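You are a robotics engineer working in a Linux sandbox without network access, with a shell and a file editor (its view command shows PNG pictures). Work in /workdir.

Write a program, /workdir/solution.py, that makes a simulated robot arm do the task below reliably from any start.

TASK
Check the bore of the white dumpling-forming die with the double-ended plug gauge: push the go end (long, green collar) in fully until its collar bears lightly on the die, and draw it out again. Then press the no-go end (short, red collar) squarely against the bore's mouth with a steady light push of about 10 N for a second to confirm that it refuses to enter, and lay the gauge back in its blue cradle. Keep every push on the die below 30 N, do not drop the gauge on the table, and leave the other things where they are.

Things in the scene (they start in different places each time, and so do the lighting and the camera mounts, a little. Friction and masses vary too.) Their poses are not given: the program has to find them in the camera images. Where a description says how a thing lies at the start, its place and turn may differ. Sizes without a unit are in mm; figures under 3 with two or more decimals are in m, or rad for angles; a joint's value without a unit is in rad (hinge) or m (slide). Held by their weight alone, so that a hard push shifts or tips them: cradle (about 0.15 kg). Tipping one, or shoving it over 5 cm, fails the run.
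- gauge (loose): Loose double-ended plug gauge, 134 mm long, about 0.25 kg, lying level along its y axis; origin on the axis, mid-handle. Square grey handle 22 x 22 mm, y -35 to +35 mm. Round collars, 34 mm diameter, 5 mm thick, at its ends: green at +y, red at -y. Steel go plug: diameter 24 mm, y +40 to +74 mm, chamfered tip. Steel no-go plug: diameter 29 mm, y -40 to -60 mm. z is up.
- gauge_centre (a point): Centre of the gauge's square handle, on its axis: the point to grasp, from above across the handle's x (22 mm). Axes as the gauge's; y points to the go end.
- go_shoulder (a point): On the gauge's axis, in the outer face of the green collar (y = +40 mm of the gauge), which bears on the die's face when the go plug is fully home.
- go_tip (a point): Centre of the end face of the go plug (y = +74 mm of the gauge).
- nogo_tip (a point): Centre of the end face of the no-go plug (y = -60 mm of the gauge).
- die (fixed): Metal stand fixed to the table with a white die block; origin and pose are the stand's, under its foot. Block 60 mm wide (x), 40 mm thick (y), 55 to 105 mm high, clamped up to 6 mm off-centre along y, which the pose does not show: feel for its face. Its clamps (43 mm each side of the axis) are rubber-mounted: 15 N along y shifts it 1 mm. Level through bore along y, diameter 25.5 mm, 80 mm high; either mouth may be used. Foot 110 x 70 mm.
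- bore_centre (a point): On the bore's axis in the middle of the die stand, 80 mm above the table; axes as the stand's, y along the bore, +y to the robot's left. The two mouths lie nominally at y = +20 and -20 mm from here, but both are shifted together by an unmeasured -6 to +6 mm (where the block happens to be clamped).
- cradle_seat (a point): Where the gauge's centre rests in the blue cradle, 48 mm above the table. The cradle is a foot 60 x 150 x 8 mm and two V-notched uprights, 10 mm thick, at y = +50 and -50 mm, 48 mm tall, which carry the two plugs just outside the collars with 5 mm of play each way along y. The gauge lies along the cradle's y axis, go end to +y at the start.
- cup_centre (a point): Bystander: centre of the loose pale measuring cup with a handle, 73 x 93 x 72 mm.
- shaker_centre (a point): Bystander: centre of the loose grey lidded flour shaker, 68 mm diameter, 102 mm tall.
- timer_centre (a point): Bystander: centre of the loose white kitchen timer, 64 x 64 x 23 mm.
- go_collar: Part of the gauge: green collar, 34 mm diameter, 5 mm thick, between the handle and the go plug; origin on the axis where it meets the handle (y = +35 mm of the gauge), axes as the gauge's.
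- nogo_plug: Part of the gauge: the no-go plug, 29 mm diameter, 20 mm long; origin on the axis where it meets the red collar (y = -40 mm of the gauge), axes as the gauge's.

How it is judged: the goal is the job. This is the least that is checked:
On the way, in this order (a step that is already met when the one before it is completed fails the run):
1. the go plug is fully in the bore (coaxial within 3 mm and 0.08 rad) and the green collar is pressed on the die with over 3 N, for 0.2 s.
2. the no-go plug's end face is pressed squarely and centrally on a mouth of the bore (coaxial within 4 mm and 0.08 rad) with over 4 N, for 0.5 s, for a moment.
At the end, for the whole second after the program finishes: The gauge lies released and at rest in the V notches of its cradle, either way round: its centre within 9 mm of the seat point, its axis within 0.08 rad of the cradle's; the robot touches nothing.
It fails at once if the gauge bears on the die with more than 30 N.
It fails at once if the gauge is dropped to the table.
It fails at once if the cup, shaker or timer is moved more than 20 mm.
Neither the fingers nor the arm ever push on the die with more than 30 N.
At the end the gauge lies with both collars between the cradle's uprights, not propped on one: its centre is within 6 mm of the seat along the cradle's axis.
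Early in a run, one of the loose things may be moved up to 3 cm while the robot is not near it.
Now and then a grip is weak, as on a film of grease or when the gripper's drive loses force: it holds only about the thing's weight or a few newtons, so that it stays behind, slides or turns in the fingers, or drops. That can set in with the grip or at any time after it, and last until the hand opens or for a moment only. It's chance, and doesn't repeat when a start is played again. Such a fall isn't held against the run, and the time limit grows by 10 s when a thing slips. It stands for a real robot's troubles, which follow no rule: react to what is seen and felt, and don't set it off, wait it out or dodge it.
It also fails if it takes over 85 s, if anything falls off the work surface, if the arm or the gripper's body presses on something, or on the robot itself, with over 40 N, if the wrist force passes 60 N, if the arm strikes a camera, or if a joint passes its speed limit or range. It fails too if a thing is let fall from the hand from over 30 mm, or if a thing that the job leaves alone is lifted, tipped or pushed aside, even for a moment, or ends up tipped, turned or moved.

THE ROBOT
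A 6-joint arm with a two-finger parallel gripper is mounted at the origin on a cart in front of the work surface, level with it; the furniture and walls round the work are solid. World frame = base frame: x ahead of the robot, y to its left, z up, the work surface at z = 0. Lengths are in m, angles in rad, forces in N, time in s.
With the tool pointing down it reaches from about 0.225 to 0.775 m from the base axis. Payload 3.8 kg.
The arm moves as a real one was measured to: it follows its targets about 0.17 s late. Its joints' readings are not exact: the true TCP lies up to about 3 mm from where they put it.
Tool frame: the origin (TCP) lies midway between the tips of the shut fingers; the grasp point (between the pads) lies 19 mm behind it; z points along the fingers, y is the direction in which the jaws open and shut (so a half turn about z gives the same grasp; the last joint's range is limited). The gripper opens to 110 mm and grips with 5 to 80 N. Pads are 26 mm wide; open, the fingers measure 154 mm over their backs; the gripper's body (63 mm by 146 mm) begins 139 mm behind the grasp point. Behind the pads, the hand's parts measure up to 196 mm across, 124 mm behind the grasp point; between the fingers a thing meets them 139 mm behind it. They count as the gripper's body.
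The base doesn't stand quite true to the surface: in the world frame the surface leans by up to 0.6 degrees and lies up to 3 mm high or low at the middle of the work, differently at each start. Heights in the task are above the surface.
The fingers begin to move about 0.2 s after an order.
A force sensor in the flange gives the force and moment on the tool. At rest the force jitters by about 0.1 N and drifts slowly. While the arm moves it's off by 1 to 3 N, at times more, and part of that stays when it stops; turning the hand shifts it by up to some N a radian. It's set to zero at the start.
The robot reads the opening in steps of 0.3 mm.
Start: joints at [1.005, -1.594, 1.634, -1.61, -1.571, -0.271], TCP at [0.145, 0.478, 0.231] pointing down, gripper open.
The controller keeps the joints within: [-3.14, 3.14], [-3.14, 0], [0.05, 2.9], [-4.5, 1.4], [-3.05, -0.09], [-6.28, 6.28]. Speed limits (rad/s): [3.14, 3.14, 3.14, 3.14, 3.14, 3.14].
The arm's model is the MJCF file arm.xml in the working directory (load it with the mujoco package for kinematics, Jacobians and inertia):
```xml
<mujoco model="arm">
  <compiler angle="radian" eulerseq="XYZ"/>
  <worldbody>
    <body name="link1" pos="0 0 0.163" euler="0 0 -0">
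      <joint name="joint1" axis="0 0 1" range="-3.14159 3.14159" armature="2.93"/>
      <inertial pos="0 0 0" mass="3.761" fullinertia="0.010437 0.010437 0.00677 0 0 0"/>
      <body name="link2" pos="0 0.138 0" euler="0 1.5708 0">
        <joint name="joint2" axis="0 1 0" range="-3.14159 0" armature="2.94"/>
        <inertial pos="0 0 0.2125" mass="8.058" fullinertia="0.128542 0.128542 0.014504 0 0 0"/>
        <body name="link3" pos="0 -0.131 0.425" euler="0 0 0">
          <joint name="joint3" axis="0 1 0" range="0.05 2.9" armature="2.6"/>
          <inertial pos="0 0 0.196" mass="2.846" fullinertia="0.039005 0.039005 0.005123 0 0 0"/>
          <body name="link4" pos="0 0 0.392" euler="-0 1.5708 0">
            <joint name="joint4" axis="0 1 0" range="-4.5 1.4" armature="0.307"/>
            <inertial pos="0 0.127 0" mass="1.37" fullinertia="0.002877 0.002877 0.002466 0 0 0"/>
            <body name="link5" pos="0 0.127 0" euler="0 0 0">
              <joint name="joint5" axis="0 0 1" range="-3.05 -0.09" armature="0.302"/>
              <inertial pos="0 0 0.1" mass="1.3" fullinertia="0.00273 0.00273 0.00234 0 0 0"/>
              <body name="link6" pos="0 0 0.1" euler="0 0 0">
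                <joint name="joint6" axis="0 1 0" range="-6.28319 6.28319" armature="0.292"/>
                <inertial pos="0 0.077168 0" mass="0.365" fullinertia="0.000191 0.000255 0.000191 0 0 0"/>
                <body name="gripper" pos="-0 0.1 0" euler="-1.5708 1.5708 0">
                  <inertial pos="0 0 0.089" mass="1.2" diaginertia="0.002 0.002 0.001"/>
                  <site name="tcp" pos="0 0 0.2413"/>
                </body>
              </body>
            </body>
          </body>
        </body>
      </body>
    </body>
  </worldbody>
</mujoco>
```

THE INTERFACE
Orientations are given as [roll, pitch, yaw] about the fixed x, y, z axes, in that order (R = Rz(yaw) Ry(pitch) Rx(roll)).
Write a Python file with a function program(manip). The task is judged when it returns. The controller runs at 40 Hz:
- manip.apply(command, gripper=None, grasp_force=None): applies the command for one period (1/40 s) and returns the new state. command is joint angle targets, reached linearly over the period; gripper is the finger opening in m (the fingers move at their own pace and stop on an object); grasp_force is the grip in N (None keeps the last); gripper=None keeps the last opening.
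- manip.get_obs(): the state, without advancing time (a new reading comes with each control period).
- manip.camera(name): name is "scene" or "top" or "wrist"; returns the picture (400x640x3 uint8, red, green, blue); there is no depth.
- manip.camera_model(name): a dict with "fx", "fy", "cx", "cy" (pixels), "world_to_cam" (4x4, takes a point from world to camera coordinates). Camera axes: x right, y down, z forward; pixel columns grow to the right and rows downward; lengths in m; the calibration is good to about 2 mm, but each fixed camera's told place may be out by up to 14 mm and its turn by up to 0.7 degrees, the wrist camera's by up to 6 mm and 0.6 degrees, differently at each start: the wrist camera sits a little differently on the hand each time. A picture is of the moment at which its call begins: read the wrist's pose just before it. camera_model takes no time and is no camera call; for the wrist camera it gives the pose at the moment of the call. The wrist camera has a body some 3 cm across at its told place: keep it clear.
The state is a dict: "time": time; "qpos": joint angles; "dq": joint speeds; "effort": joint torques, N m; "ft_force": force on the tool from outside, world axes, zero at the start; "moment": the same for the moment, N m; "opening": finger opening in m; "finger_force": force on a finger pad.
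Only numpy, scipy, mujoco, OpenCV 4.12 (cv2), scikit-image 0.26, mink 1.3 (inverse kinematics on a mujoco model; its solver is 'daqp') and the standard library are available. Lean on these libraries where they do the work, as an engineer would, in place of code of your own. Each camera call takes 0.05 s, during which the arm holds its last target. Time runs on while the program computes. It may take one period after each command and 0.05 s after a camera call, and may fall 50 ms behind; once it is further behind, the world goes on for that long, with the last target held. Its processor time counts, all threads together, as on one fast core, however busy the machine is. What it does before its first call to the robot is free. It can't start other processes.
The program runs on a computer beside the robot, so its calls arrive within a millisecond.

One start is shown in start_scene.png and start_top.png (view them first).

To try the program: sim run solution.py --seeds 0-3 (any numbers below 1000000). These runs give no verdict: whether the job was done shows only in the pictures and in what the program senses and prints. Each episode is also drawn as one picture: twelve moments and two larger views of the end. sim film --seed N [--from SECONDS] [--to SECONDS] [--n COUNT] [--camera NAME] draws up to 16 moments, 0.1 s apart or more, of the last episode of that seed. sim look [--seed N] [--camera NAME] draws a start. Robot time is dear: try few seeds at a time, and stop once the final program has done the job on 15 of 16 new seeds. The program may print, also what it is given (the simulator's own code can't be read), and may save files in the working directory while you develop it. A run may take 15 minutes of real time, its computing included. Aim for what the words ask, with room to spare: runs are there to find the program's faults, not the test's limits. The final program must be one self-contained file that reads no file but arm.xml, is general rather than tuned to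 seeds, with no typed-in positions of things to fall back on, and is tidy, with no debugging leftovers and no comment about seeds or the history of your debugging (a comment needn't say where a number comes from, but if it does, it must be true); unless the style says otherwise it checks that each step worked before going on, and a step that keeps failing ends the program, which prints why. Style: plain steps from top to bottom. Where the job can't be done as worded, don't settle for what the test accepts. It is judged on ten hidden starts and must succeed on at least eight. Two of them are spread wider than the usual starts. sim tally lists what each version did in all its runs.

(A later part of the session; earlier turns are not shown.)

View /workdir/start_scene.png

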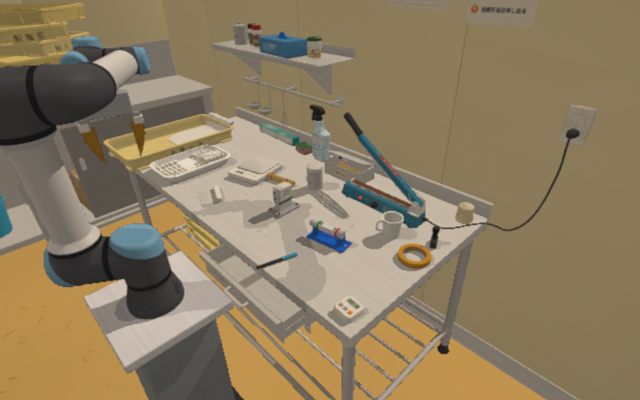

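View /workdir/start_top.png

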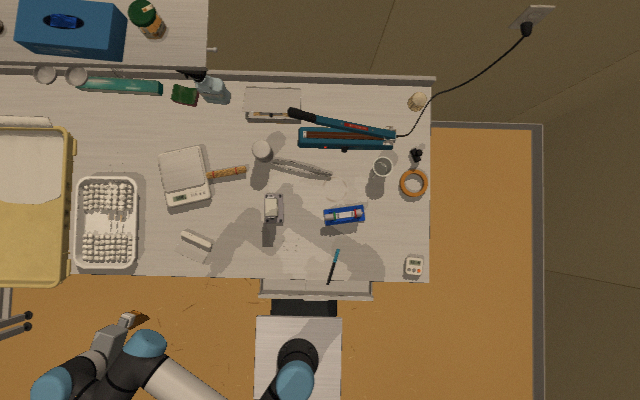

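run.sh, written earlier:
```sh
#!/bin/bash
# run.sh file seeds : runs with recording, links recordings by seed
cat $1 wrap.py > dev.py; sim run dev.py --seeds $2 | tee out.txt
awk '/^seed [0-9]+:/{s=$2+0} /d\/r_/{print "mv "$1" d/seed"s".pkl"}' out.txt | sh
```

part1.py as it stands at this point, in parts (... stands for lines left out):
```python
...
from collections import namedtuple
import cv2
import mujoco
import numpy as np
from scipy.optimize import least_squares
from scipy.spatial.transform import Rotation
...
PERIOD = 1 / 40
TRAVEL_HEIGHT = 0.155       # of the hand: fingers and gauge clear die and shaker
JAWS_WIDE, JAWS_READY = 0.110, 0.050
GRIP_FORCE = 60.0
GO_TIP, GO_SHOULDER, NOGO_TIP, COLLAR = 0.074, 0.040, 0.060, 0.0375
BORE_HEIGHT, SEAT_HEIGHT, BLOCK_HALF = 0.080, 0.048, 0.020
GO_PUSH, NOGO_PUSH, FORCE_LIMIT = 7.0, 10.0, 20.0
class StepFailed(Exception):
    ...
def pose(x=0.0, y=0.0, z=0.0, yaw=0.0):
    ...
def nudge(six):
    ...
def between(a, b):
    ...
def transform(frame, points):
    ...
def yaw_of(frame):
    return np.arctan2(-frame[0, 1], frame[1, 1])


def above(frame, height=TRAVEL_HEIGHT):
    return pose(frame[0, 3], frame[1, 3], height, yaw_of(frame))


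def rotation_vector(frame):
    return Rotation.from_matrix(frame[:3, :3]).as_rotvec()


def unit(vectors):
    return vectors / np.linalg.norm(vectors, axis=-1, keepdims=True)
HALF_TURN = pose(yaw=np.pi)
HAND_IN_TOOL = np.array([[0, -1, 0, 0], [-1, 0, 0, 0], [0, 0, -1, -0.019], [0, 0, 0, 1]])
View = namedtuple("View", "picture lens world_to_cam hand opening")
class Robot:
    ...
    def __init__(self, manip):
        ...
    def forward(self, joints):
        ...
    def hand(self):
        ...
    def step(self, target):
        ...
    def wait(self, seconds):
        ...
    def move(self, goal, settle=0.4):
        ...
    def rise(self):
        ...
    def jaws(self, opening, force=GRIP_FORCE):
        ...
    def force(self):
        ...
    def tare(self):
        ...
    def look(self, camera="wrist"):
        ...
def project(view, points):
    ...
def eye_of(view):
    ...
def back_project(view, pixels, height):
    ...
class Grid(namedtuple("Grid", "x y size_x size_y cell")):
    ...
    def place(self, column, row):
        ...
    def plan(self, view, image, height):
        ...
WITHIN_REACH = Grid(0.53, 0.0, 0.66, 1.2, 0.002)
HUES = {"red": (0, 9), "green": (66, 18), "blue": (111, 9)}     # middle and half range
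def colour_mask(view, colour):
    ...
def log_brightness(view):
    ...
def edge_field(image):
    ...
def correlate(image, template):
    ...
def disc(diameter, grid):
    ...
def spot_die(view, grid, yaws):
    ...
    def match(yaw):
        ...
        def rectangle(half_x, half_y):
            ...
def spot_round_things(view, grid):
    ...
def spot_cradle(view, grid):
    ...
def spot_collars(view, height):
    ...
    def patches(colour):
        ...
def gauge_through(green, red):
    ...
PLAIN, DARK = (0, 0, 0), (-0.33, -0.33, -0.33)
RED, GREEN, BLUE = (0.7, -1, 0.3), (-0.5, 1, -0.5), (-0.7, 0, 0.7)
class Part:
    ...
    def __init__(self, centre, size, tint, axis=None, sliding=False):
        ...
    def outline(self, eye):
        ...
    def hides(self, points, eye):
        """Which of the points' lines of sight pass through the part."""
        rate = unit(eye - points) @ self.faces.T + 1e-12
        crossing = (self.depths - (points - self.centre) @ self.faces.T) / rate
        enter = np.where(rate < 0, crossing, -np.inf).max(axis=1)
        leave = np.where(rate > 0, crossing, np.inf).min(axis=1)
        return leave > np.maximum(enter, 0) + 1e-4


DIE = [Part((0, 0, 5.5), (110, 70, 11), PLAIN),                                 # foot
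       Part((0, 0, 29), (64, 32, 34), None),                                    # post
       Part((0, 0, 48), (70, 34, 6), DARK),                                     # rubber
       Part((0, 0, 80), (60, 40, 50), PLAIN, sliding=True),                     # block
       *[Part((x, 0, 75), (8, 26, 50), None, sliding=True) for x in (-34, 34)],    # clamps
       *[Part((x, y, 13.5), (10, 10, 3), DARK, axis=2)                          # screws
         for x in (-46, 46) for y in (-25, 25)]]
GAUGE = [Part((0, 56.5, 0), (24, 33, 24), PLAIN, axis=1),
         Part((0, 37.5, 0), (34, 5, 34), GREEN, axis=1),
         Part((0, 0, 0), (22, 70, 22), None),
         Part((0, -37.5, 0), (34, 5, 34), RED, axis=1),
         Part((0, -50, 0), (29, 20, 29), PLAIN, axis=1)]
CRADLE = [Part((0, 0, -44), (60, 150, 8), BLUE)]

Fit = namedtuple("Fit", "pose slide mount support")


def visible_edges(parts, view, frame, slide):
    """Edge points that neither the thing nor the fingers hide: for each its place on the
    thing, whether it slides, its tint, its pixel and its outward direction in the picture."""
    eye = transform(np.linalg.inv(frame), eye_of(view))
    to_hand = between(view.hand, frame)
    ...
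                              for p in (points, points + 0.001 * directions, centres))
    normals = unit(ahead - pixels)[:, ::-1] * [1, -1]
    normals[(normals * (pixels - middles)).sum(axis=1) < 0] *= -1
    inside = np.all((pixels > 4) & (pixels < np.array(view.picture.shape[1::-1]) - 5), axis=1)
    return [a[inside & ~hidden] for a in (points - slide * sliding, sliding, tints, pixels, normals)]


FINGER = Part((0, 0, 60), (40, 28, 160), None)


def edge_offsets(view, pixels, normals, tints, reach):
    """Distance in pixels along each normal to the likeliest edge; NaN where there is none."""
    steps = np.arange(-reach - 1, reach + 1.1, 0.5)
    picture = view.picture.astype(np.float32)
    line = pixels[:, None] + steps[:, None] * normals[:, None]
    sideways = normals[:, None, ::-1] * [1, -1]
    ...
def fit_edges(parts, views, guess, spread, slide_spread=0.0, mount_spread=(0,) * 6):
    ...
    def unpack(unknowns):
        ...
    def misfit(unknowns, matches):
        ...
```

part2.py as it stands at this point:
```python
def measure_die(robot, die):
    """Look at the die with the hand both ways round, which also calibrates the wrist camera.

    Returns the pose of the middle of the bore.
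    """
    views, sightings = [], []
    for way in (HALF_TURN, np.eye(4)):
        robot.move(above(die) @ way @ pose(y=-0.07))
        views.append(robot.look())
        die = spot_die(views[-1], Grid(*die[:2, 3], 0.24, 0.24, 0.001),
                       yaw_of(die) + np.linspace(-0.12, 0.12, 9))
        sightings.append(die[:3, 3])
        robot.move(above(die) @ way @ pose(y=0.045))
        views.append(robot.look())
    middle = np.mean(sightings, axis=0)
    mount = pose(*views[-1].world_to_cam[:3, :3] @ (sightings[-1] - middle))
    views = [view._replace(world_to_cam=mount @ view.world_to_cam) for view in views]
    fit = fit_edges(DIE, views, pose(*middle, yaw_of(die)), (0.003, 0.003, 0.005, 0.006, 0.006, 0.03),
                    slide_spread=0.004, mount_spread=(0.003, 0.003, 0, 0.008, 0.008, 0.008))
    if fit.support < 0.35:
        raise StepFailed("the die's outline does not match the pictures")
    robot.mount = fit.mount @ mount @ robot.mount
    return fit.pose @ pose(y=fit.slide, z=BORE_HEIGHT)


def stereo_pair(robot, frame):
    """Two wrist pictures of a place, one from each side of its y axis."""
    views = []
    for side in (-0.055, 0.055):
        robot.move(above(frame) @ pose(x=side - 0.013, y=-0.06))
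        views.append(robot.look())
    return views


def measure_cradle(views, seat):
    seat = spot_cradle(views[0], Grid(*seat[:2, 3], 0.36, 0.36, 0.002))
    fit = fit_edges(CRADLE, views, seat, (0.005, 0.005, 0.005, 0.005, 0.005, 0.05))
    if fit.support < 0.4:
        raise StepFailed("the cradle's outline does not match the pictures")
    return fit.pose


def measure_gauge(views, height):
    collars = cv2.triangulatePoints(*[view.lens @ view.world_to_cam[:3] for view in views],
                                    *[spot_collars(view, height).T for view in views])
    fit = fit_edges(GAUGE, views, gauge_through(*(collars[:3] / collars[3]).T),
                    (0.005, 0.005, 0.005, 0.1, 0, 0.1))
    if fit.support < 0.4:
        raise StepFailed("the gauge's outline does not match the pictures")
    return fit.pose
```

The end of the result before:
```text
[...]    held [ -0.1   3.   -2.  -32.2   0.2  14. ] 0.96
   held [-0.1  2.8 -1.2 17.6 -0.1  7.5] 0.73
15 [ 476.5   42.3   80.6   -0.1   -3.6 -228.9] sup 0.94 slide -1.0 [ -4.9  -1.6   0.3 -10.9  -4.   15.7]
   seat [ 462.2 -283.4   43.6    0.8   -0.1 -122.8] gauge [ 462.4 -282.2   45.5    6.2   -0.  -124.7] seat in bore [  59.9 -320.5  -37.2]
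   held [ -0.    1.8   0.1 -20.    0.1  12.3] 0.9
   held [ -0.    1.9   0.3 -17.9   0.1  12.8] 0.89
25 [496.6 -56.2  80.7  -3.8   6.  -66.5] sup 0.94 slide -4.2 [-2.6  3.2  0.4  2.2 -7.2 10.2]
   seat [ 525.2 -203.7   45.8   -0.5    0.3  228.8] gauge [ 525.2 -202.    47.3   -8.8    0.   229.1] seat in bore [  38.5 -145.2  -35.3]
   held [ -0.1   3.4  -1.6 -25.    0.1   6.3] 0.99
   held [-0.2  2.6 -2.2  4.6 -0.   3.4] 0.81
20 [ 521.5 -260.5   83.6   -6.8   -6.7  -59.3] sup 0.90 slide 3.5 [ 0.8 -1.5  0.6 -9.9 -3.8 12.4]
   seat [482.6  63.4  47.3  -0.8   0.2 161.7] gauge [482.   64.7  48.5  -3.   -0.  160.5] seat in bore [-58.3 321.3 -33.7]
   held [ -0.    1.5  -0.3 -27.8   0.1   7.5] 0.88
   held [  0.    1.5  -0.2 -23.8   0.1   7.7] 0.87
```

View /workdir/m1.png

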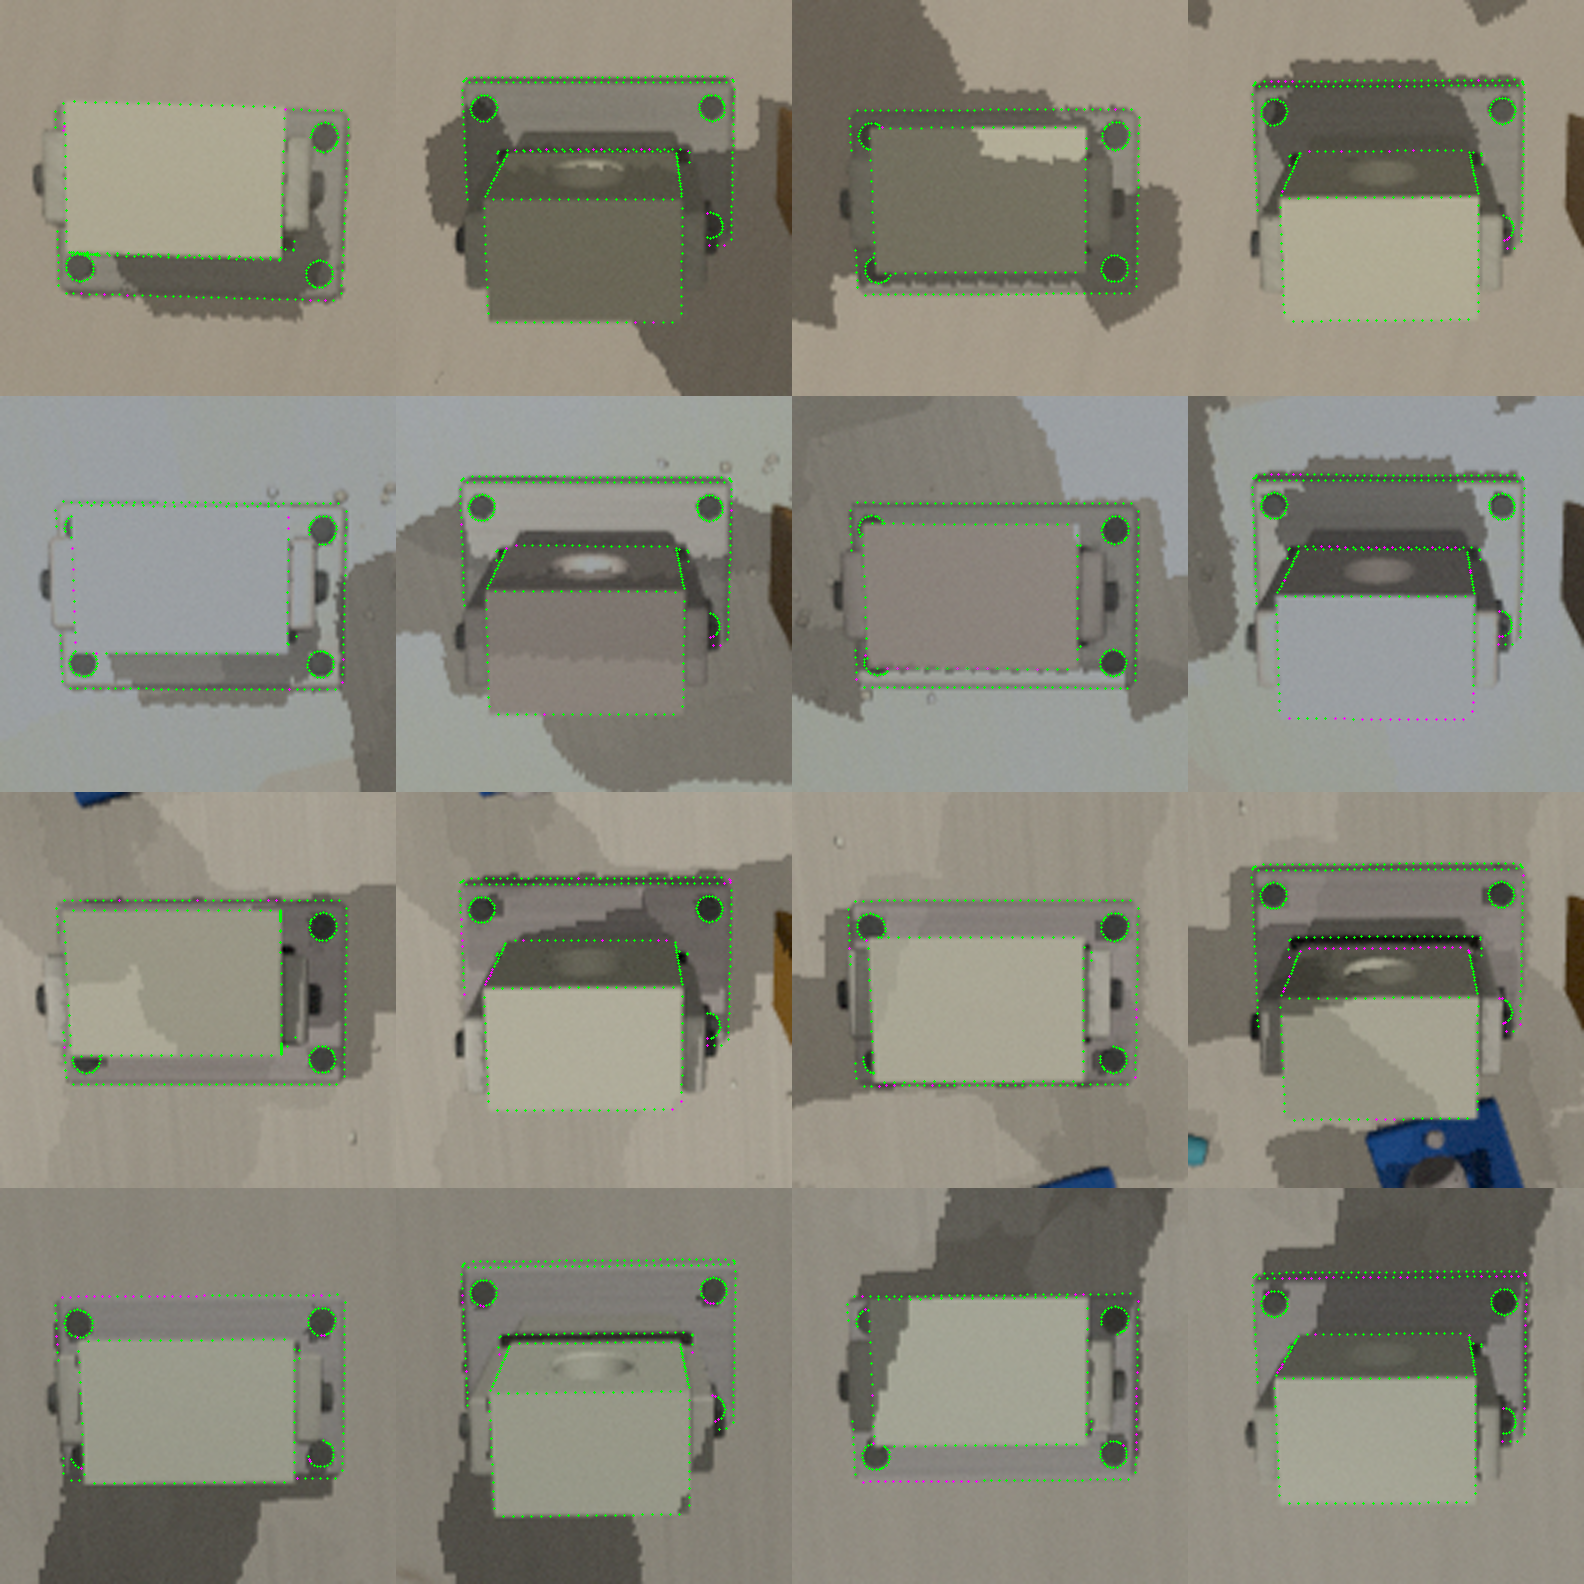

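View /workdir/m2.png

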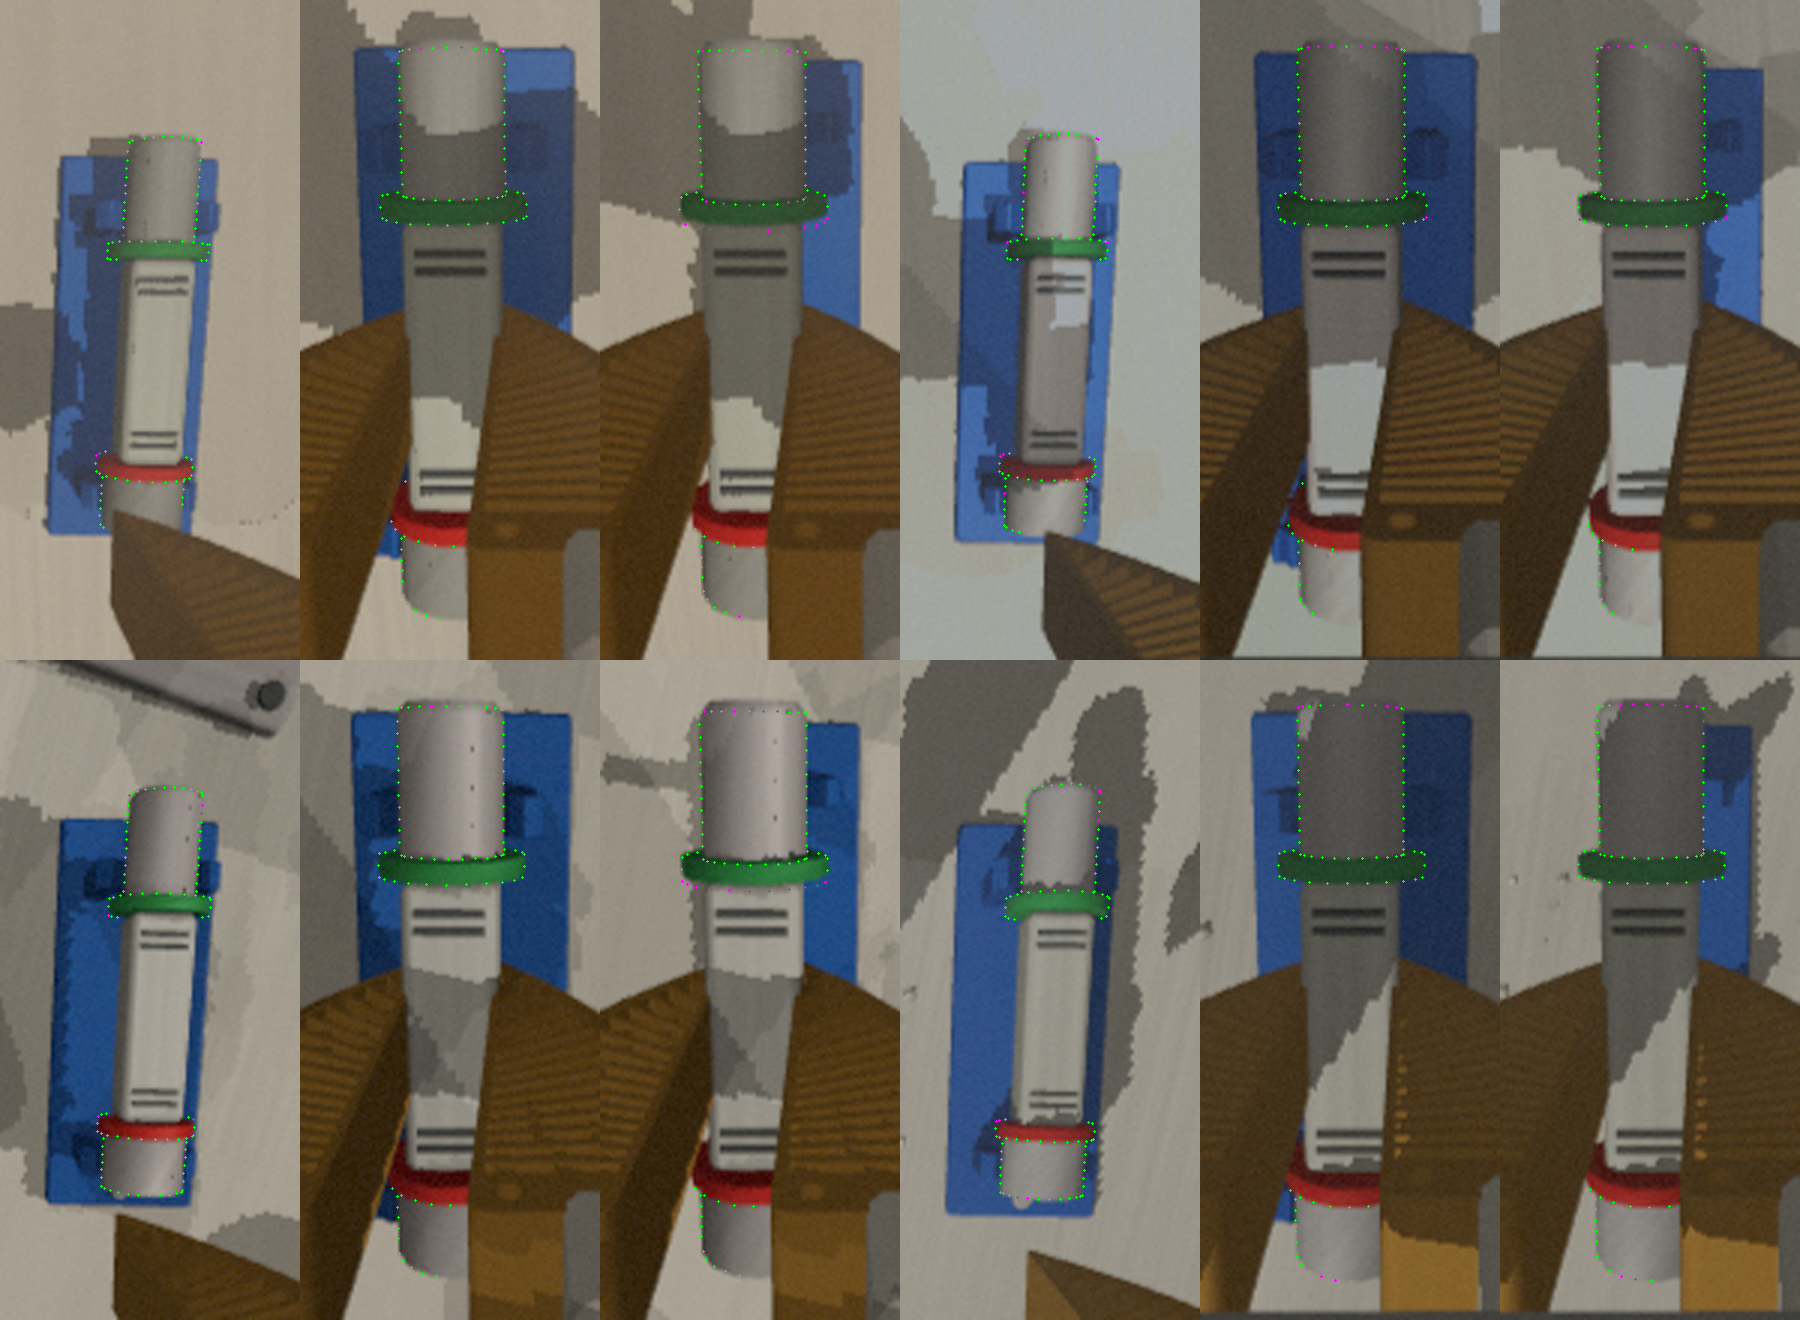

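```bash
cd /workdir; python - <<'E'
s=open('part1.py').read()
s=s.replace("GAUGE = [Part((0, 56.5, 0), (24, 33, 24), PLAIN, axis=1),","GAUGE = [Part((0, 73, 0), (20, 2, 20), PLAIN, axis=1),\n         Part((0, 56, 0), (24, 32, 24), PLAIN, axis=1),")
open('part1.py','w').write(s)
E
cat > lens.py <<'E'
exec(open('rp.py').read())
# global adjustment: lens and model offsets
sets=[]
for i in range(0,len(F),3):
    items=[]
    for parts,(V,f) in zip((DIE,CRADLE,GAUGE),F[i:i+3]):
        for v in V:
            v=v._replace(world_to_cam=f.mount@v.world_to_cam)
            p,sl,t,px,n=visible_edges(parts,v,f.pose,f.slide);o=edge_offsets(v,px,n,t,1.5);k=abs(o)<1.2
            items.append((0 if parts is DIE else 1 if parts is CRADLE else 2,v,f.pose,(p+f.slide*sl)[k],sl[k],(px+o[:,None]*n)[k],n[k],t[k]))
    sets.append(items)
def res(x,pr):
    r=[x[:12]/pr]
    for j,items in enumerate(sets):
        y=x[12+25*j:][:25];r.append(y/np.r_[[.01]*21,.0001,[.01]*3]*.3)
        for o,v,P,p,sl,seen,n,t in items:
            p=p+sl*y[18]
            if o==0:
                sc=(t[:,0]<0)&(p[:,2]<.02);ft=(t[:,0]==0)&(p[:,2]<.02)&(p[:,2]>.0105);rb=(t[:,0]<0)&(p[:,2]>.02)
                for m,d in ((sc,x[2:5]),(ft,x[5:8]),(rb,x[8:11])): p[m]+=np.sign(p[m])*d
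            if o==1: p[:,:2]+=np.sign(p[:,:2])*x[11]
            q=transform(nudge(y[19:])@v.world_to_cam@P@nudge(y[6*o:6*o+6]),p);u=q[:,:2]/q[:,2:]
            u=u*(1+x[0]+x[1]*(u**2).sum(1,keepdims=True))*v.lens[0,0]+v.lens[:2,2]
            r.append(((u-seen)*n).sum(1))
    return np.concatenate(r)
for pr in ([1e-7]*12,[1e-7,1e-7]+[.01]*10,[1,1e-7]+[.01]*10,[1,1]+[.01]*10):
    s=least_squares(res,np.zeros(12+25*len(sets)),args=(np.array(pr),),loss='soft_l1',f_scale=.3,x_scale='jac')
    print(round(s.cost,1),s.x[:12]*1e3,'dz',[(s.x[12+25*j:][[2,8,14]]*1e3) for j in range(len(sets))])
E
python lens.py 1 15 25 20
```

```text
1 [ 490.6 -331.6   81.3   -1.3    9.   225.5] sup 0.97 slide 0.6 [-3.7  1.3  0.6 -6.6 -2.1 12.4]
   seat [547.9 192.9  46.2   0.1   0.4 -71.7] gauge [548.  193.2  47.2   7.   -0.6 -74.5] seat in bore [173.4 498.4 -32.8]
   held [  0.1   3.5  -0.6 -19.2   0.1  13.1] 0.95
   held [ -0.1   3.1  -1.5 -27.7   0.2  14.4] 0.89
15 [ 476.5   42.3   80.6   -0.1   -3.6 -228.9] sup 0.94 slide -1.0 [ -4.9  -1.6   0.3 -10.9  -4.   15.7]
   seat [ 462.2 -283.4   43.6    0.8   -0.1 -122.8] gauge [ 462.4 -282.2   45.6   10.1   -0.1 -124.8] seat in bore [  59.9 -320.5  -37.2]
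   held [ 0.1  2.3  1.4 -5.9  0.  11. ] 0.87
   held [ 0.1  2.2  1.3 -6.8  0.  12. ] 0.87
25 [496.6 -56.2  80.7  -3.8   6.  -66.5] sup 0.94 slide -4.2 [-2.6  3.2  0.4  2.2 -7.2 10.2]
   seat [ 525.2 -203.7   45.8   -0.5    0.3  228.8] gauge [ 525.2 -201.8   47.7   -2.     0.   229.2] seat in bore [  38.5 -145.2  -35.3]
   held [ -0.1   3.5  -1.4 -22.1   0.1   6.2] 0.89
   held [ -0.1   2.9  -2.4 -27.7   0.1   6.7] 0.78
20 [ 521.5 -260.5   83.6   -6.8   -6.7  -59.3] sup 0.90 slide 3.5 [ 0.8 -1.5  0.6 -9.9 -3.8 12.4]
   seat [482.6  63.4  47.3  -0.8   0.2 161.7] gauge [482.   64.9  48.9   3.5  -0.  161. ] seat in bore [-58.3 321.3 -33.7]
   held [  0.    1.7   0.3 -20.    0.1   7.3] 0.83
   held [  0.1   1.9   0.6 -14.2   0.1   7.4] 0.87
268.1 [ 0.  0. -0.  0. -0.  0.  0.  0. -0.  0. -0. -0.] dz [array([-0. ,  0.7, -0.1]), array([-0. ,  0.9, -0. ]), array([0. , 0.2, 0.2]), array([-0. ,  0.3,  0.3])]
234.9 [-0.   0.   0.   0.1 -0.3  0.1  0.1  1.2 -0.1 -0.2 -2.2 -0.4] dz [array([-0.2,  1.7, -0.1]), array([-0.3,  1.7, -0. ]), array([-0.1,  1.4,  0.2]), array([-0.1,  1.4,  0.3])]
234.5 [-4.9  0.   0.1  0.1 -0.1  0.1  0.1  1.4 -0.1 -0.2 -2.  -0.4] dz [array([1.1, 3.4, 1.4]), array([1.1, 3.4, 1.4]), array([1.2, 3. , 1.7]), array([1.2, 3.1, 1.8])]
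233.7 [-3.2 11.6  0.1  0.1 -0.2  0.1  0.   1.2 -0.1 -0.2 -2.1 -0.5] dz [array([0.4, 2.4, 0.4]), array([0.3, 2.4, 0.4]), array([0.5, 2. , 0.6]), array([0.5, 2. , 0.7])]
```

```bash
cd /workdir; python - <<'E'
s=open('part1.py').read()
s=s.replace("Part((0, 0, 5.5), (110, 70, 11), PLAIN),  ","Part((0, 0, 6), (110, 70, 12), PLAIN),    ").replace("Part((0, 0, 48), (70","Part((0, 0, 46), (70").replace("(0, 0, 29), (64, 32, 34)","(0, 0, 27), (64, 32, 30)").replace("(60, 150, 8), BLUE)]","(59.2, 149.2, 8), BLUE)]      # its foot, less the rounded edges")
s=s.replace("FINGER = Part((0, 0, 60), (40, 28, 160), None)\n\n\n","").replace("\nFit = named","FINGER = Part((0, 0, 60), (40, 28, 160), None)\n\nFit = named")
open('part1.py','w').write(s)
s=open('part2.py').read()
s=s.replace("(-0.055, 0.055)","(-0.07, 0.07)").replace("y=-0.06))","y=-0.07))").replace("support < 0.35","support < 0.65").replace("support < 0.4","support < 0.5")
open('part2.py','w').write("# ---------------------------------------------------------------- measuring\n\n"+s)
E
cat > part3.py <<'E'
def search_gauge(robot, place):
    """Look for a fallen gauge from high above a place, with the hand both ways round."""
    for way in (np.eye(4), HALF_TURN):
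        robot.move(above(place, 0.28) @ way @ pose(y=-0.04))
        view = robot.look()
        try:
            return gauge_through(*back_project(view, spot_collars(view, 0.03), 0.03))
        except StepFailed:
            continue
    raise StepFailed("the fallen gauge cannot be found")


def collar_marks(view, held):
    """How many pixels the collars' top edges lie from where the held pose puts them."""
    angles = np.linspace(-0.35, 0.1, 7)
    marks = []
    for y, tint in ((0.035, GREEN), (-0.040, RED)):
        arc = np.c_[0.017 * np.sin(angles), np.full(7, y), 0.017 * np.cos(angles)]
        offsets = edge_offsets(view, project(view, transform(view.hand @ held, arc)),
                               np.tile([0.0, 1.0], (7, 1)), np.tile(tint, (7, 1)), reach=10)
        marks.append(np.sort(offsets)[3])
    return np.array(marks)


def measure_in_hand(robot):
    """The pose in the hand of a gauge that may have slid or turned between the pads."""
    view = robot.look()
    green = cv2.GaussianBlur(colour_mask(view, "green").astype(np.float32), None, 3)
    fits = []
    for sag in (0, -0.01):
        for pitch in np.linspace(-0.9, 0.9, 13):
            poses = [view.hand @ nudge([0, y, sag, pitch, 0, 0])
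                     for y in np.linspace(-0.03, 0.03, 41)]
            pixels = project(view, [transform(p, [0, COLLAR, 0.015]) for p in poses])
            greenness = cv2.remap(green, pixels[None].astype(np.float32), None, cv2.INTER_LINEAR)
            fits.append(fit_edges(GAUGE, [view], poses[greenness.argmax()],
                                  (0.001, 0.005, 0.005, 0.1, 0, 0.01)))
    best = max(fits, key=lambda fit: fit.support)
    if best.support < 0.35:
        raise StepFailed("cannot see how the gauge lies in the hand")
    return between(view.hand, best.pose)


def choose_mouth(bore, seat, obstacles):
    """The frame of a mouth, y pointing in: the one facing the cradle, unless it is crowded."""
    def merit(mouth):
        places = [transform(np.linalg.inv(mouth), obstacle) for obstacle in obstacles]
        room = [np.hypot(x, y - np.clip(y, -0.13, -0.03)) for x, y, _ in places]
        return min([0.12, *room]), -between(mouth, seat)[1, 3]

    return max((bore @ way @ pose(y=-BLOCK_HALF) for way in (np.eye(4), HALF_TURN)), key=merit)


# ---------------------------------------------------------------- holding and pushing

Grip = namedtuple("Grip", "held marks")     # the gauge's pose in the hand, and its look


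def is_holding(robot):
    return 0.018 < robot.state["opening"] < 0.036


def check_grip(robot, grip):
    if not is_holding(robot):
        raise StepFailed("the gauge is not in the hand")
    if not np.all(abs(collar_marks(robot.look(), grip.held) - grip.marks) < 1.5):
        raise StepFailed("the gauge slipped in the fingers")


def carry(robot, grip, gauge):
    """Bring the gauge to a pose by way of the travel height."""
    goal = gauge @ np.linalg.inv(grip.held)
    robot.rise()
    check_grip(robot, grip)
    robot.move(pose(z=TRAVEL_HEIGHT - goal[2, 3]) @ goal, settle=0)
    check_grip(robot, grip)
    robot.move(goal)
    check_grip(robot, grip)


def push(robot, grip, direction, distance, speed, force, hold):
    """Advance the gauge, giving way to side forces and easing in to the given force.

    Returns True once that force has stood for `hold` seconds, or False if the
    whole distance was covered without it.
    """
    gain = 0.00016      # m/s per N: slow enough for the arm's lag against the die's mount
    travelled, steady = 0.0, 0.0
    for count in range(round((distance / speed + hold + 5) / PERIOD)):
        resistance = -robot.force() @ direction
        sideways = robot.force() + resistance * direction
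        if np.linalg.norm(robot.force()) > FORCE_LIMIT:
            robot.move(pose(*0.0005 * unit(robot.force())) @ robot.hand())
            raise StepFailed("the gauge met too much force")
        steady = steady + PERIOD if abs(resistance - force) < 1.5 else 0.0
        done = steady >= hold or travelled >= distance
        if done or count % 20 == 19:
            check_grip(robot, grip)
        if done:
            return steady >= hold
        advance = PERIOD * np.interp(resistance, [1.5, 3, FORCE_LIMIT],
                                     [speed, gain * (force - 3), gain * (force - FORCE_LIMIT)])
        give = PERIOD * 0.0001 * (sideways - np.clip(sideways, -1, 1))
        travelled += advance
        robot.step(pose(*advance * direction + give) @ robot.target)
    raise StepFailed("the push did not settle")


def depth_in(mouth, gauge, y):
    """How far the point at y on the gauge's axis lies past the mouth."""
    return transform(between(mouth, gauge), [0, y, 0])[1]


def is_at(mouth, gauge):
    """Whether the gauge is in the bore or just before it."""
    x, y, z = between(mouth, gauge)[:3, 3]
    return np.hypot(x, z) < 0.02 and -GO_TIP - 0.004 < y < 0


# ---------------------------------------------------------------- the steps

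def pick_up(robot, gauge, seat):
    """Grasp the gauge, whose pose is roughly known, across the middle of its handle."""
    robot.jaws(JAWS_READY)
    gauge = measure_gauge(stereo_pair(robot, gauge), gauge[2, 3])
    lowest = seat[2, 3] - SEAT_HEIGHT + 0.027       # keeps the fingertips off the table
    pitch = np.arcsin(gauge[2, 1])
    if abs(pitch) < 0.025:                          # level, within the measurement's noise
        gauge = above(gauge, gauge[2, 3])
    grasp = gauge @ pose(z=max(0.0, lowest - gauge[2, 3]))
    robot.move(pose(z=TRAVEL_HEIGHT - grasp[2, 3]) @ grasp, settle=0)
    robot.move(grasp, settle=0.2)
    robot.jaws(0.0, force=15)
    robot.wait(0.5)
    robot.jaws(0.0)
    robot.wait(0.4)
    held = between(robot.hand(), gauge)
    grip = Grip(held, collar_marks(robot.look(), held))
    check_grip(robot, grip)
    return grip


def insert_go_end(robot, grip, mouth):
    """Push the go plug home. Returns the mouth's frame as the plug has found it."""
    inward = mouth[:3, 1]

    def depth(y):
        return depth_in(mouth, robot.target @ grip.held, y)

    if is_at(mouth, robot.target @ grip.held):
        robot.move(mouth @ pose(y=depth(0) - 0.002) @ np.linalg.inv(grip.held))
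        robot.tare()
    else:
        ready = mouth @ pose(y=-GO_TIP - 0.008)
        carry(robot, grip, ready)
        for x, z in 0.002 * np.array([(0, 0), (0, -1), (0, 1), (1, 0), (-1, 0)]):
            robot.move(ready @ pose(x, 0.004, z) @ np.linalg.inv(grip.held), settle=0.3)
            robot.tare()
            if not push(robot, grip, inward, 0.009, 0.004, GO_PUSH, hold=0.8):
                break
            push(robot, grip, -inward, depth(GO_TIP) + 0.004, 0.01, GO_PUSH, hold=0.8)
        else:
            raise StepFailed("the go plug does not enter the bore")
    if push(robot, grip, inward, -depth(GO_SHOULDER) - 0.003, 0.014, GO_PUSH, hold=0.8):
        raise StepFailed("the go plug sticks in the bore")
    if not push(robot, grip, inward, 0.007, 0.0025, GO_PUSH, hold=0.7):
        raise StepFailed("the green collar does not bear on the die")
    if depth(GO_SHOULDER) < -0.002:
        raise StepFailed("the go plug stopped short")
    return pose(*transform(robot.hand() @ grip.held, [0, GO_SHOULDER, 0]) - mouth[:3, 3]) @ mouth


def draw_back(robot, grip, mouth):
    """Draw the gauge back along the bore's axis until its near end is clear of the die."""
    gauge = robot.target @ grip.held
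    distance = max(depth_in(mouth, gauge, y) for y in (GO_TIP, -NOGO_TIP)) + 0.008
    if push(robot, grip, -mouth[:3, 1], distance, 0.02, NOGO_PUSH, hold=1.0):
        raise StepFailed("the gauge does not come away from the die")


def press_nogo_end(robot, grip, mouth):
    carry(robot, grip, mouth @ pose(y=-NOGO_TIP - 0.006) @ HALF_TURN)
    robot.tare()
    if not push(robot, grip, mouth[:3, 1], 0.010, 0.0035, NOGO_PUSH, hold=1.2):
        raise StepFailed("the no-go plug was not stopped at the mouth")


def lay_down(robot, grip, seat):
    """Lower the gauge into the cradle, whichever way round is nearer, and let go."""
    if seat[:3, 1] @ robot.target[:3, 1] < 0:
        seat = seat @ HALF_TURN
    robot.rise()
    check_grip(robot, grip)
    seat = measure_cradle(stereo_pair(robot, seat), seat)
    carry(robot, grip, pose(z=0.009) @ seat)
    robot.tare()
    down = np.array([0, 0, -1.0])
    if not push(robot, grip, down, 0.006, 0.008, 4.0, hold=0.1):
        push(robot, grip, down, 0.007, 0.003, 4.0, hold=0.1)
    let_go(robot)
    return seat


def let_go(robot):
    robot.jaws(JAWS_READY)
    robot.wait(0.6)
    if is_holding(robot):
        raise StepFailed("the hand does not open")
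    robot.rise()


def check_seated(robot, seat):
    views = stereo_pair(robot, seat)
    lie = between(measure_cradle(views, seat), measure_gauge(views, SEAT_HEIGHT))
    if np.max(abs(lie[:3, 3])) > 0.0045 or np.hypot(lie[0, 1], lie[2, 1]) > 0.05:
        raise StepFailed("the gauge does not lie in the cradle's notches")


def free_hand(robot, mouth, seat):
    """After a failed step, leave the gauge somewhere safe. Returns roughly where it lies."""
    robot.wait(0.3)
    if is_holding(robot):
        held = measure_in_hand(robot)
        grip = Grip(held, collar_marks(robot.look(), held))
        gauge = robot.hand() @ held
        if is_at(mouth, gauge):
            if depth_in(mouth, gauge, GO_TIP) > 0.02:       # deep enough for the bore to carry it
                let_go(robot)
                return gauge
            draw_back(robot, grip, mouth)
        return lay_down(robot, grip, seat)
    robot.rise()
    robot.jaws(JAWS_WIDE)
    return search_gauge(robot, robot.target)


def program(manip):
    robot = Robot(manip)
    mouth = None
    go_passed = nogo_passed = recovering = False
    for _ in range(6):
        try:
            # 1. Find the cradle and the die, and choose the mouth to work at.
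            if mouth is None:
                top = robot.look("top")
                gauge = seat = spot_cradle(top, WITHIN_REACH)
                die = spot_die(top, WITHIN_REACH, np.linspace(-0.96, 0.96, 25))
                obstacles = spot_round_things(top, WITHIN_REACH)
                mouth = choose_mouth(measure_die(robot, die), seat, obstacles)

            # 2. Take the gauge; after a failed step, take it afresh from wherever it is.
            if recovering:
                gauge = free_hand(robot, mouth, seat)
            recovering = True
            grip = pick_up(robot, gauge, seat)

            # 3. The go end must enter fully.
            if not go_passed:
                mouth = insert_go_end(robot, grip, mouth)
                go_passed = True
            if is_at(mouth, robot.target @ grip.held):
                draw_back(robot, grip, mouth)

            # 4. The no-go end must refuse to enter.
            if not nogo_passed:
                press_nogo_end(robot, grip, mouth)
                nogo_passed = True
                draw_back(robot, grip, mouth)

            # 5. Lay the gauge back.
            seat = lay_down(robot, grip, seat)
            check_seated(robot, seat)
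            print("Done: the go end entered, the no-go end refused, the gauge is in its cradle.")
            return
        except StepFailed as reason:
            print(f"Step failed at {robot.state['time']:.1f} s: {reason}.")
    print("Giving up: the steps above kept failing.")
E
python - <<'E'
s=open('part2.py').read()
s=s.replace("""    seat = spot_cradle(views[0], Grid(*seat[:2, 3], 0.36, 0.36, 0.002))
    fit = fit_edges(CRADLE, views, seat, (""","""    seat = turned_like(spot_cradle(views[0], Grid(*seat[:2, 3], 0.36, 0.36, 0.002)), seat)
    fit = fit_edges(CRADLE, views, seat, (""")
a=open('part1.py').read().replace("def rotation_vector",'''def turned_like(frame, other):
    """The frame or its half turn, whichever points more like the other."""
    return frame if frame[:3, 1] @ other[:3, 1] > 0 else frame @ HALF_TURN


def rotation_vector''')
c=open('part3.py').read().replace("""    if seat[:3, 1] @ robot.target[:3, 1] < 0:
        seat = seat @ HALF_TURN
""","    seat = turned_like(seat, robot.target)\n")
open('solution.py','w').write(a+s+c)
E
cat >> wrap.py <<'E'
_push=push;_cm=collar_marks;_ins=insert_go_end;_marks=[]
def collar_marks(v,h):
    m=_cm(v,h);_marks.append(m);return m
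def push(robot,grip,d,*a,**k):
    i=len(_R['log']);j=len(_marks);p=robot.target[:3,3].copy();r='exc'
    try: r=_push(robot,grip,d,*a,**k);return r
    finally:
        F=np.array([o['ft_force']-z for o,_,z in _R['log'][i-1:]])@robot.target[:3,:3];M=np.array(_marks[j-1:])-grip.marks
        print(' %.1f push'%robot.state['time'],r,'moved',(robot.target[:3,3]-p)@robot.target[:3,:3]*1e3,'peak',F[abs(F).argmax(0),[0,1,2]],'end',F[-1],'marks',abs(M).max(0))
def insert_go_end(r,g,m):
    n=_ins(r,g,m);print('   mouth felt',_six(between(m,n))[:3]);return n
E
./run.sh solution.py 0
cat > lg.py <<'E'
import sys,pickle,numpy as np
np.set_printoptions(precision=2,suppress=True,linewidth=170)
R=pickle.load(open(f'd/seed{sys.argv[1]}.pkl','rb'))
for o,T,z in [l for l in R['log'] if float(sys.argv[2])<l[0]['time']<float(sys.argv[3])][::int(sys.argv[4])]:
    print('%.2f'%o['time'],T[:3,3]@T[:3,:3]*1e3,(o['ft_force']-z)@T[:3,:3],o['moment']@T[:3,:3],'%.1f %.1f'%(o['opening']*1e3,o['finger_force']))
E
python lg.py 0 12 26 5
```

```text
seed 0: stopped at 85.00 s: out of time (85.0 s, 1.01 s of it while the program computed)
  peaks (forces smoothed over 0.04 s; joint_speed as a share of its limit): {'wrist_N': 9.7, 'joint_speed': 0.79}
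  printed:
    Traceback (most recent call last):
      File "/workdir/dev.py", line 839, in program
        try: _prog(_M(manip))
             ~~~~~^^^^^^^^^^^
      File "/workdir/dev.py", line 811, in program
        check_seated(robot, seat)
        ~~~~~~~~~~~~^^^^^^^^^^^^^
      File "/workdir/dev.py", line 752, in check_seated
        views = stereo_pair(robot, seat)
      File "/workdir/dev.py", line 519, in stereo_pair
        views.append(robot.look())
                     ~~~~~~~~~~^^
      File "/workdir/dev.py", line 829, in _l
        v=_look(s,*a);_R['pics'].append(tuple(v));return v
      File "/workdir/dev.py", line 172, in look
        return View(self.manip.camera(camera), lens, world_to_cam,
                    ~~~~~~~~~~~~~~~~~^^^^^^^^
    Over: ended
    
    During handling of the above exception, another exception occurred:
    
    Traceback (most recent call last):
      File "/workdir/dev.py", line 841, in program
        f='d/r_%08x.pkl'%_z.crc32(_R['pics'][0][2].tobytes());print(f);_pk.dump(_R,open(f,'wb'))
                                                                       ~~~~~~~~^^^^^^^^^^^^^^^^^
    OSError: [Errno 27] File too large
     8.0 DIE [ 535.7   25.7    3.5    4.7   -2.8 -241.2] sup 0.93 cpu 0.14 slide 0.8 [ 2.1 -1.6  0.  -3.9 -7.7 11.5]
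     11.3 GAUGE [ 518.5 -277.4   48.9    4.1   -0.   183. ] sup 0.92 cpu 0.04
     20.3 push False moved [0. 9. 0.] peak [ 1.2  1.1 -3.9] end [ 0.7  0.9 -0.3] marks [0.3 0.2]
     22.4 push False moved [ 0.  26.3 -0. ] peak [ 1.6  1.2 -1.2] end [ 0.8  0.9 -0.5] marks [0.2 0.2]
     26.2 push True moved [0.  4.3 0. ] peak [ 1.3 -6.4 -0.9] end [-0.3 -6.4  0.2] marks [0.3 0.2]
       mouth felt [-0.2  0.6 -0.3]
     29.1 push False moved [  0. -43.  -0.] peak [ 1.5 -6.5 -1.3] end [0.  1.9 1. ] marks [0.2 0.2]
     38.4 push True moved [ 0.  -7.4 -0. ] peak [-2.  16.8  1.6] end [0.7 9.7 0.4] marks [0.2 0.2]
     38.9 push False moved [0.  9.5 0. ] peak [ 1.1  9.7 -1.1] end [-0.7 -0.5 -1. ] marks [0.2 0.2]
     42.2 CRADLE [  518.5  -276.3    49.3     0.4     0.2 -2949.3] sup 0.86 cpu 0.03
     45.3 push False moved [ 0.  -0.  -6.2] peak [-4.1 -0.6 -0.7] end [-0.2 -0.3  0.2] marks [0.2 0. ]
     45.5 push True moved [ 0.  -0.  -0.2] peak [ 0.9 -0.7  4.8] end [ 0.9 -0.7  4.8] marks [0.2 0. ]
     49.4 CRADLE [  518.5  -276.3    49.3     0.     -0.1 -2945.9] sup 0.90 cpu 0.03
     49.4 GAUGE [  518.6  -277.6    50.    -65.4    -0.2 -2947.1] sup 0.94 cpu 0.04
    Step failed at 49.4 s: the gauge does not lie in the cradle's notches.
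     53.8 GAUGE [  518.6  -277.5    50.    -66.4    -0.3 -2948.2] sup 0.92 cpu 0.04
     59.7 CRADLE [  518.6  -276.3    49.3     0.2    -0.1 -2939.7] sup 0.88 cpu 0.03
     62.8 push False moved [-0.  -0.  -6.2] peak [ 0.7 -1.1  3.3] end [-0.1  0.8  3.3] marks [0.1 0.1]
     63.8 push True moved [0.  0.  0.3] peak [0.7 0.8 7.3] end [-0.1 -0.3  5.5] marks [0.3 0.2]
     67.7 CRADLE [  518.5  -276.3    49.2     0.     -0.1 -2936.4] sup 0.90 cpu 0.04
     67.7 GAUGE [  518.6  -277.     50.2   -65.5    -0.2 -2937.2] sup 0.95 cpu 0.04
    Step failed at 67.7 s: the gauge does not lie in the cradle's notches.
     72.1 GAUGE [  518.5  -276.9    50.2   -69.     -0.3 -2936.9] sup 0.93 cpu 0.03
     78.1 CRADLE [  518.6  -276.4    49.3     0.1    -0.1 -2929.2] sup 0.88 cpu 0.03
     81.1 push True moved [-0.  -0.  -5.8] peak [ 0.7 -0.6  4.9] end [ 0.2 -0.4  4.9] marks [0.2 0.2]
    d/r_aeed371f.pkl
seed 0 drawn, picture: /workdir/pics/film_8_0.png
1 run
sh: line 1: syntax error near unexpected token `('
sh: line 1: `mv f='d/r_%08x.pkl'%_z.crc32(_R['pics'][0][2].tobytes());print(f);_pk.dump(_R,open(f,'wb')) d/seed0.pkl'
Traceback (most recent call last):
  File "/workdir/lg.py", line 3, in <module>
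    R=pickle.load(open(f'd/seed{sys.argv[1]}.pkl','rb'))
                  ~~~~^^^^^^^^^^^^^^^^^^^^^^^^^^^^^^^^^
FileNotFoundError: [Errno 2] No such file or directory: 'd/seed0.pkl'
```

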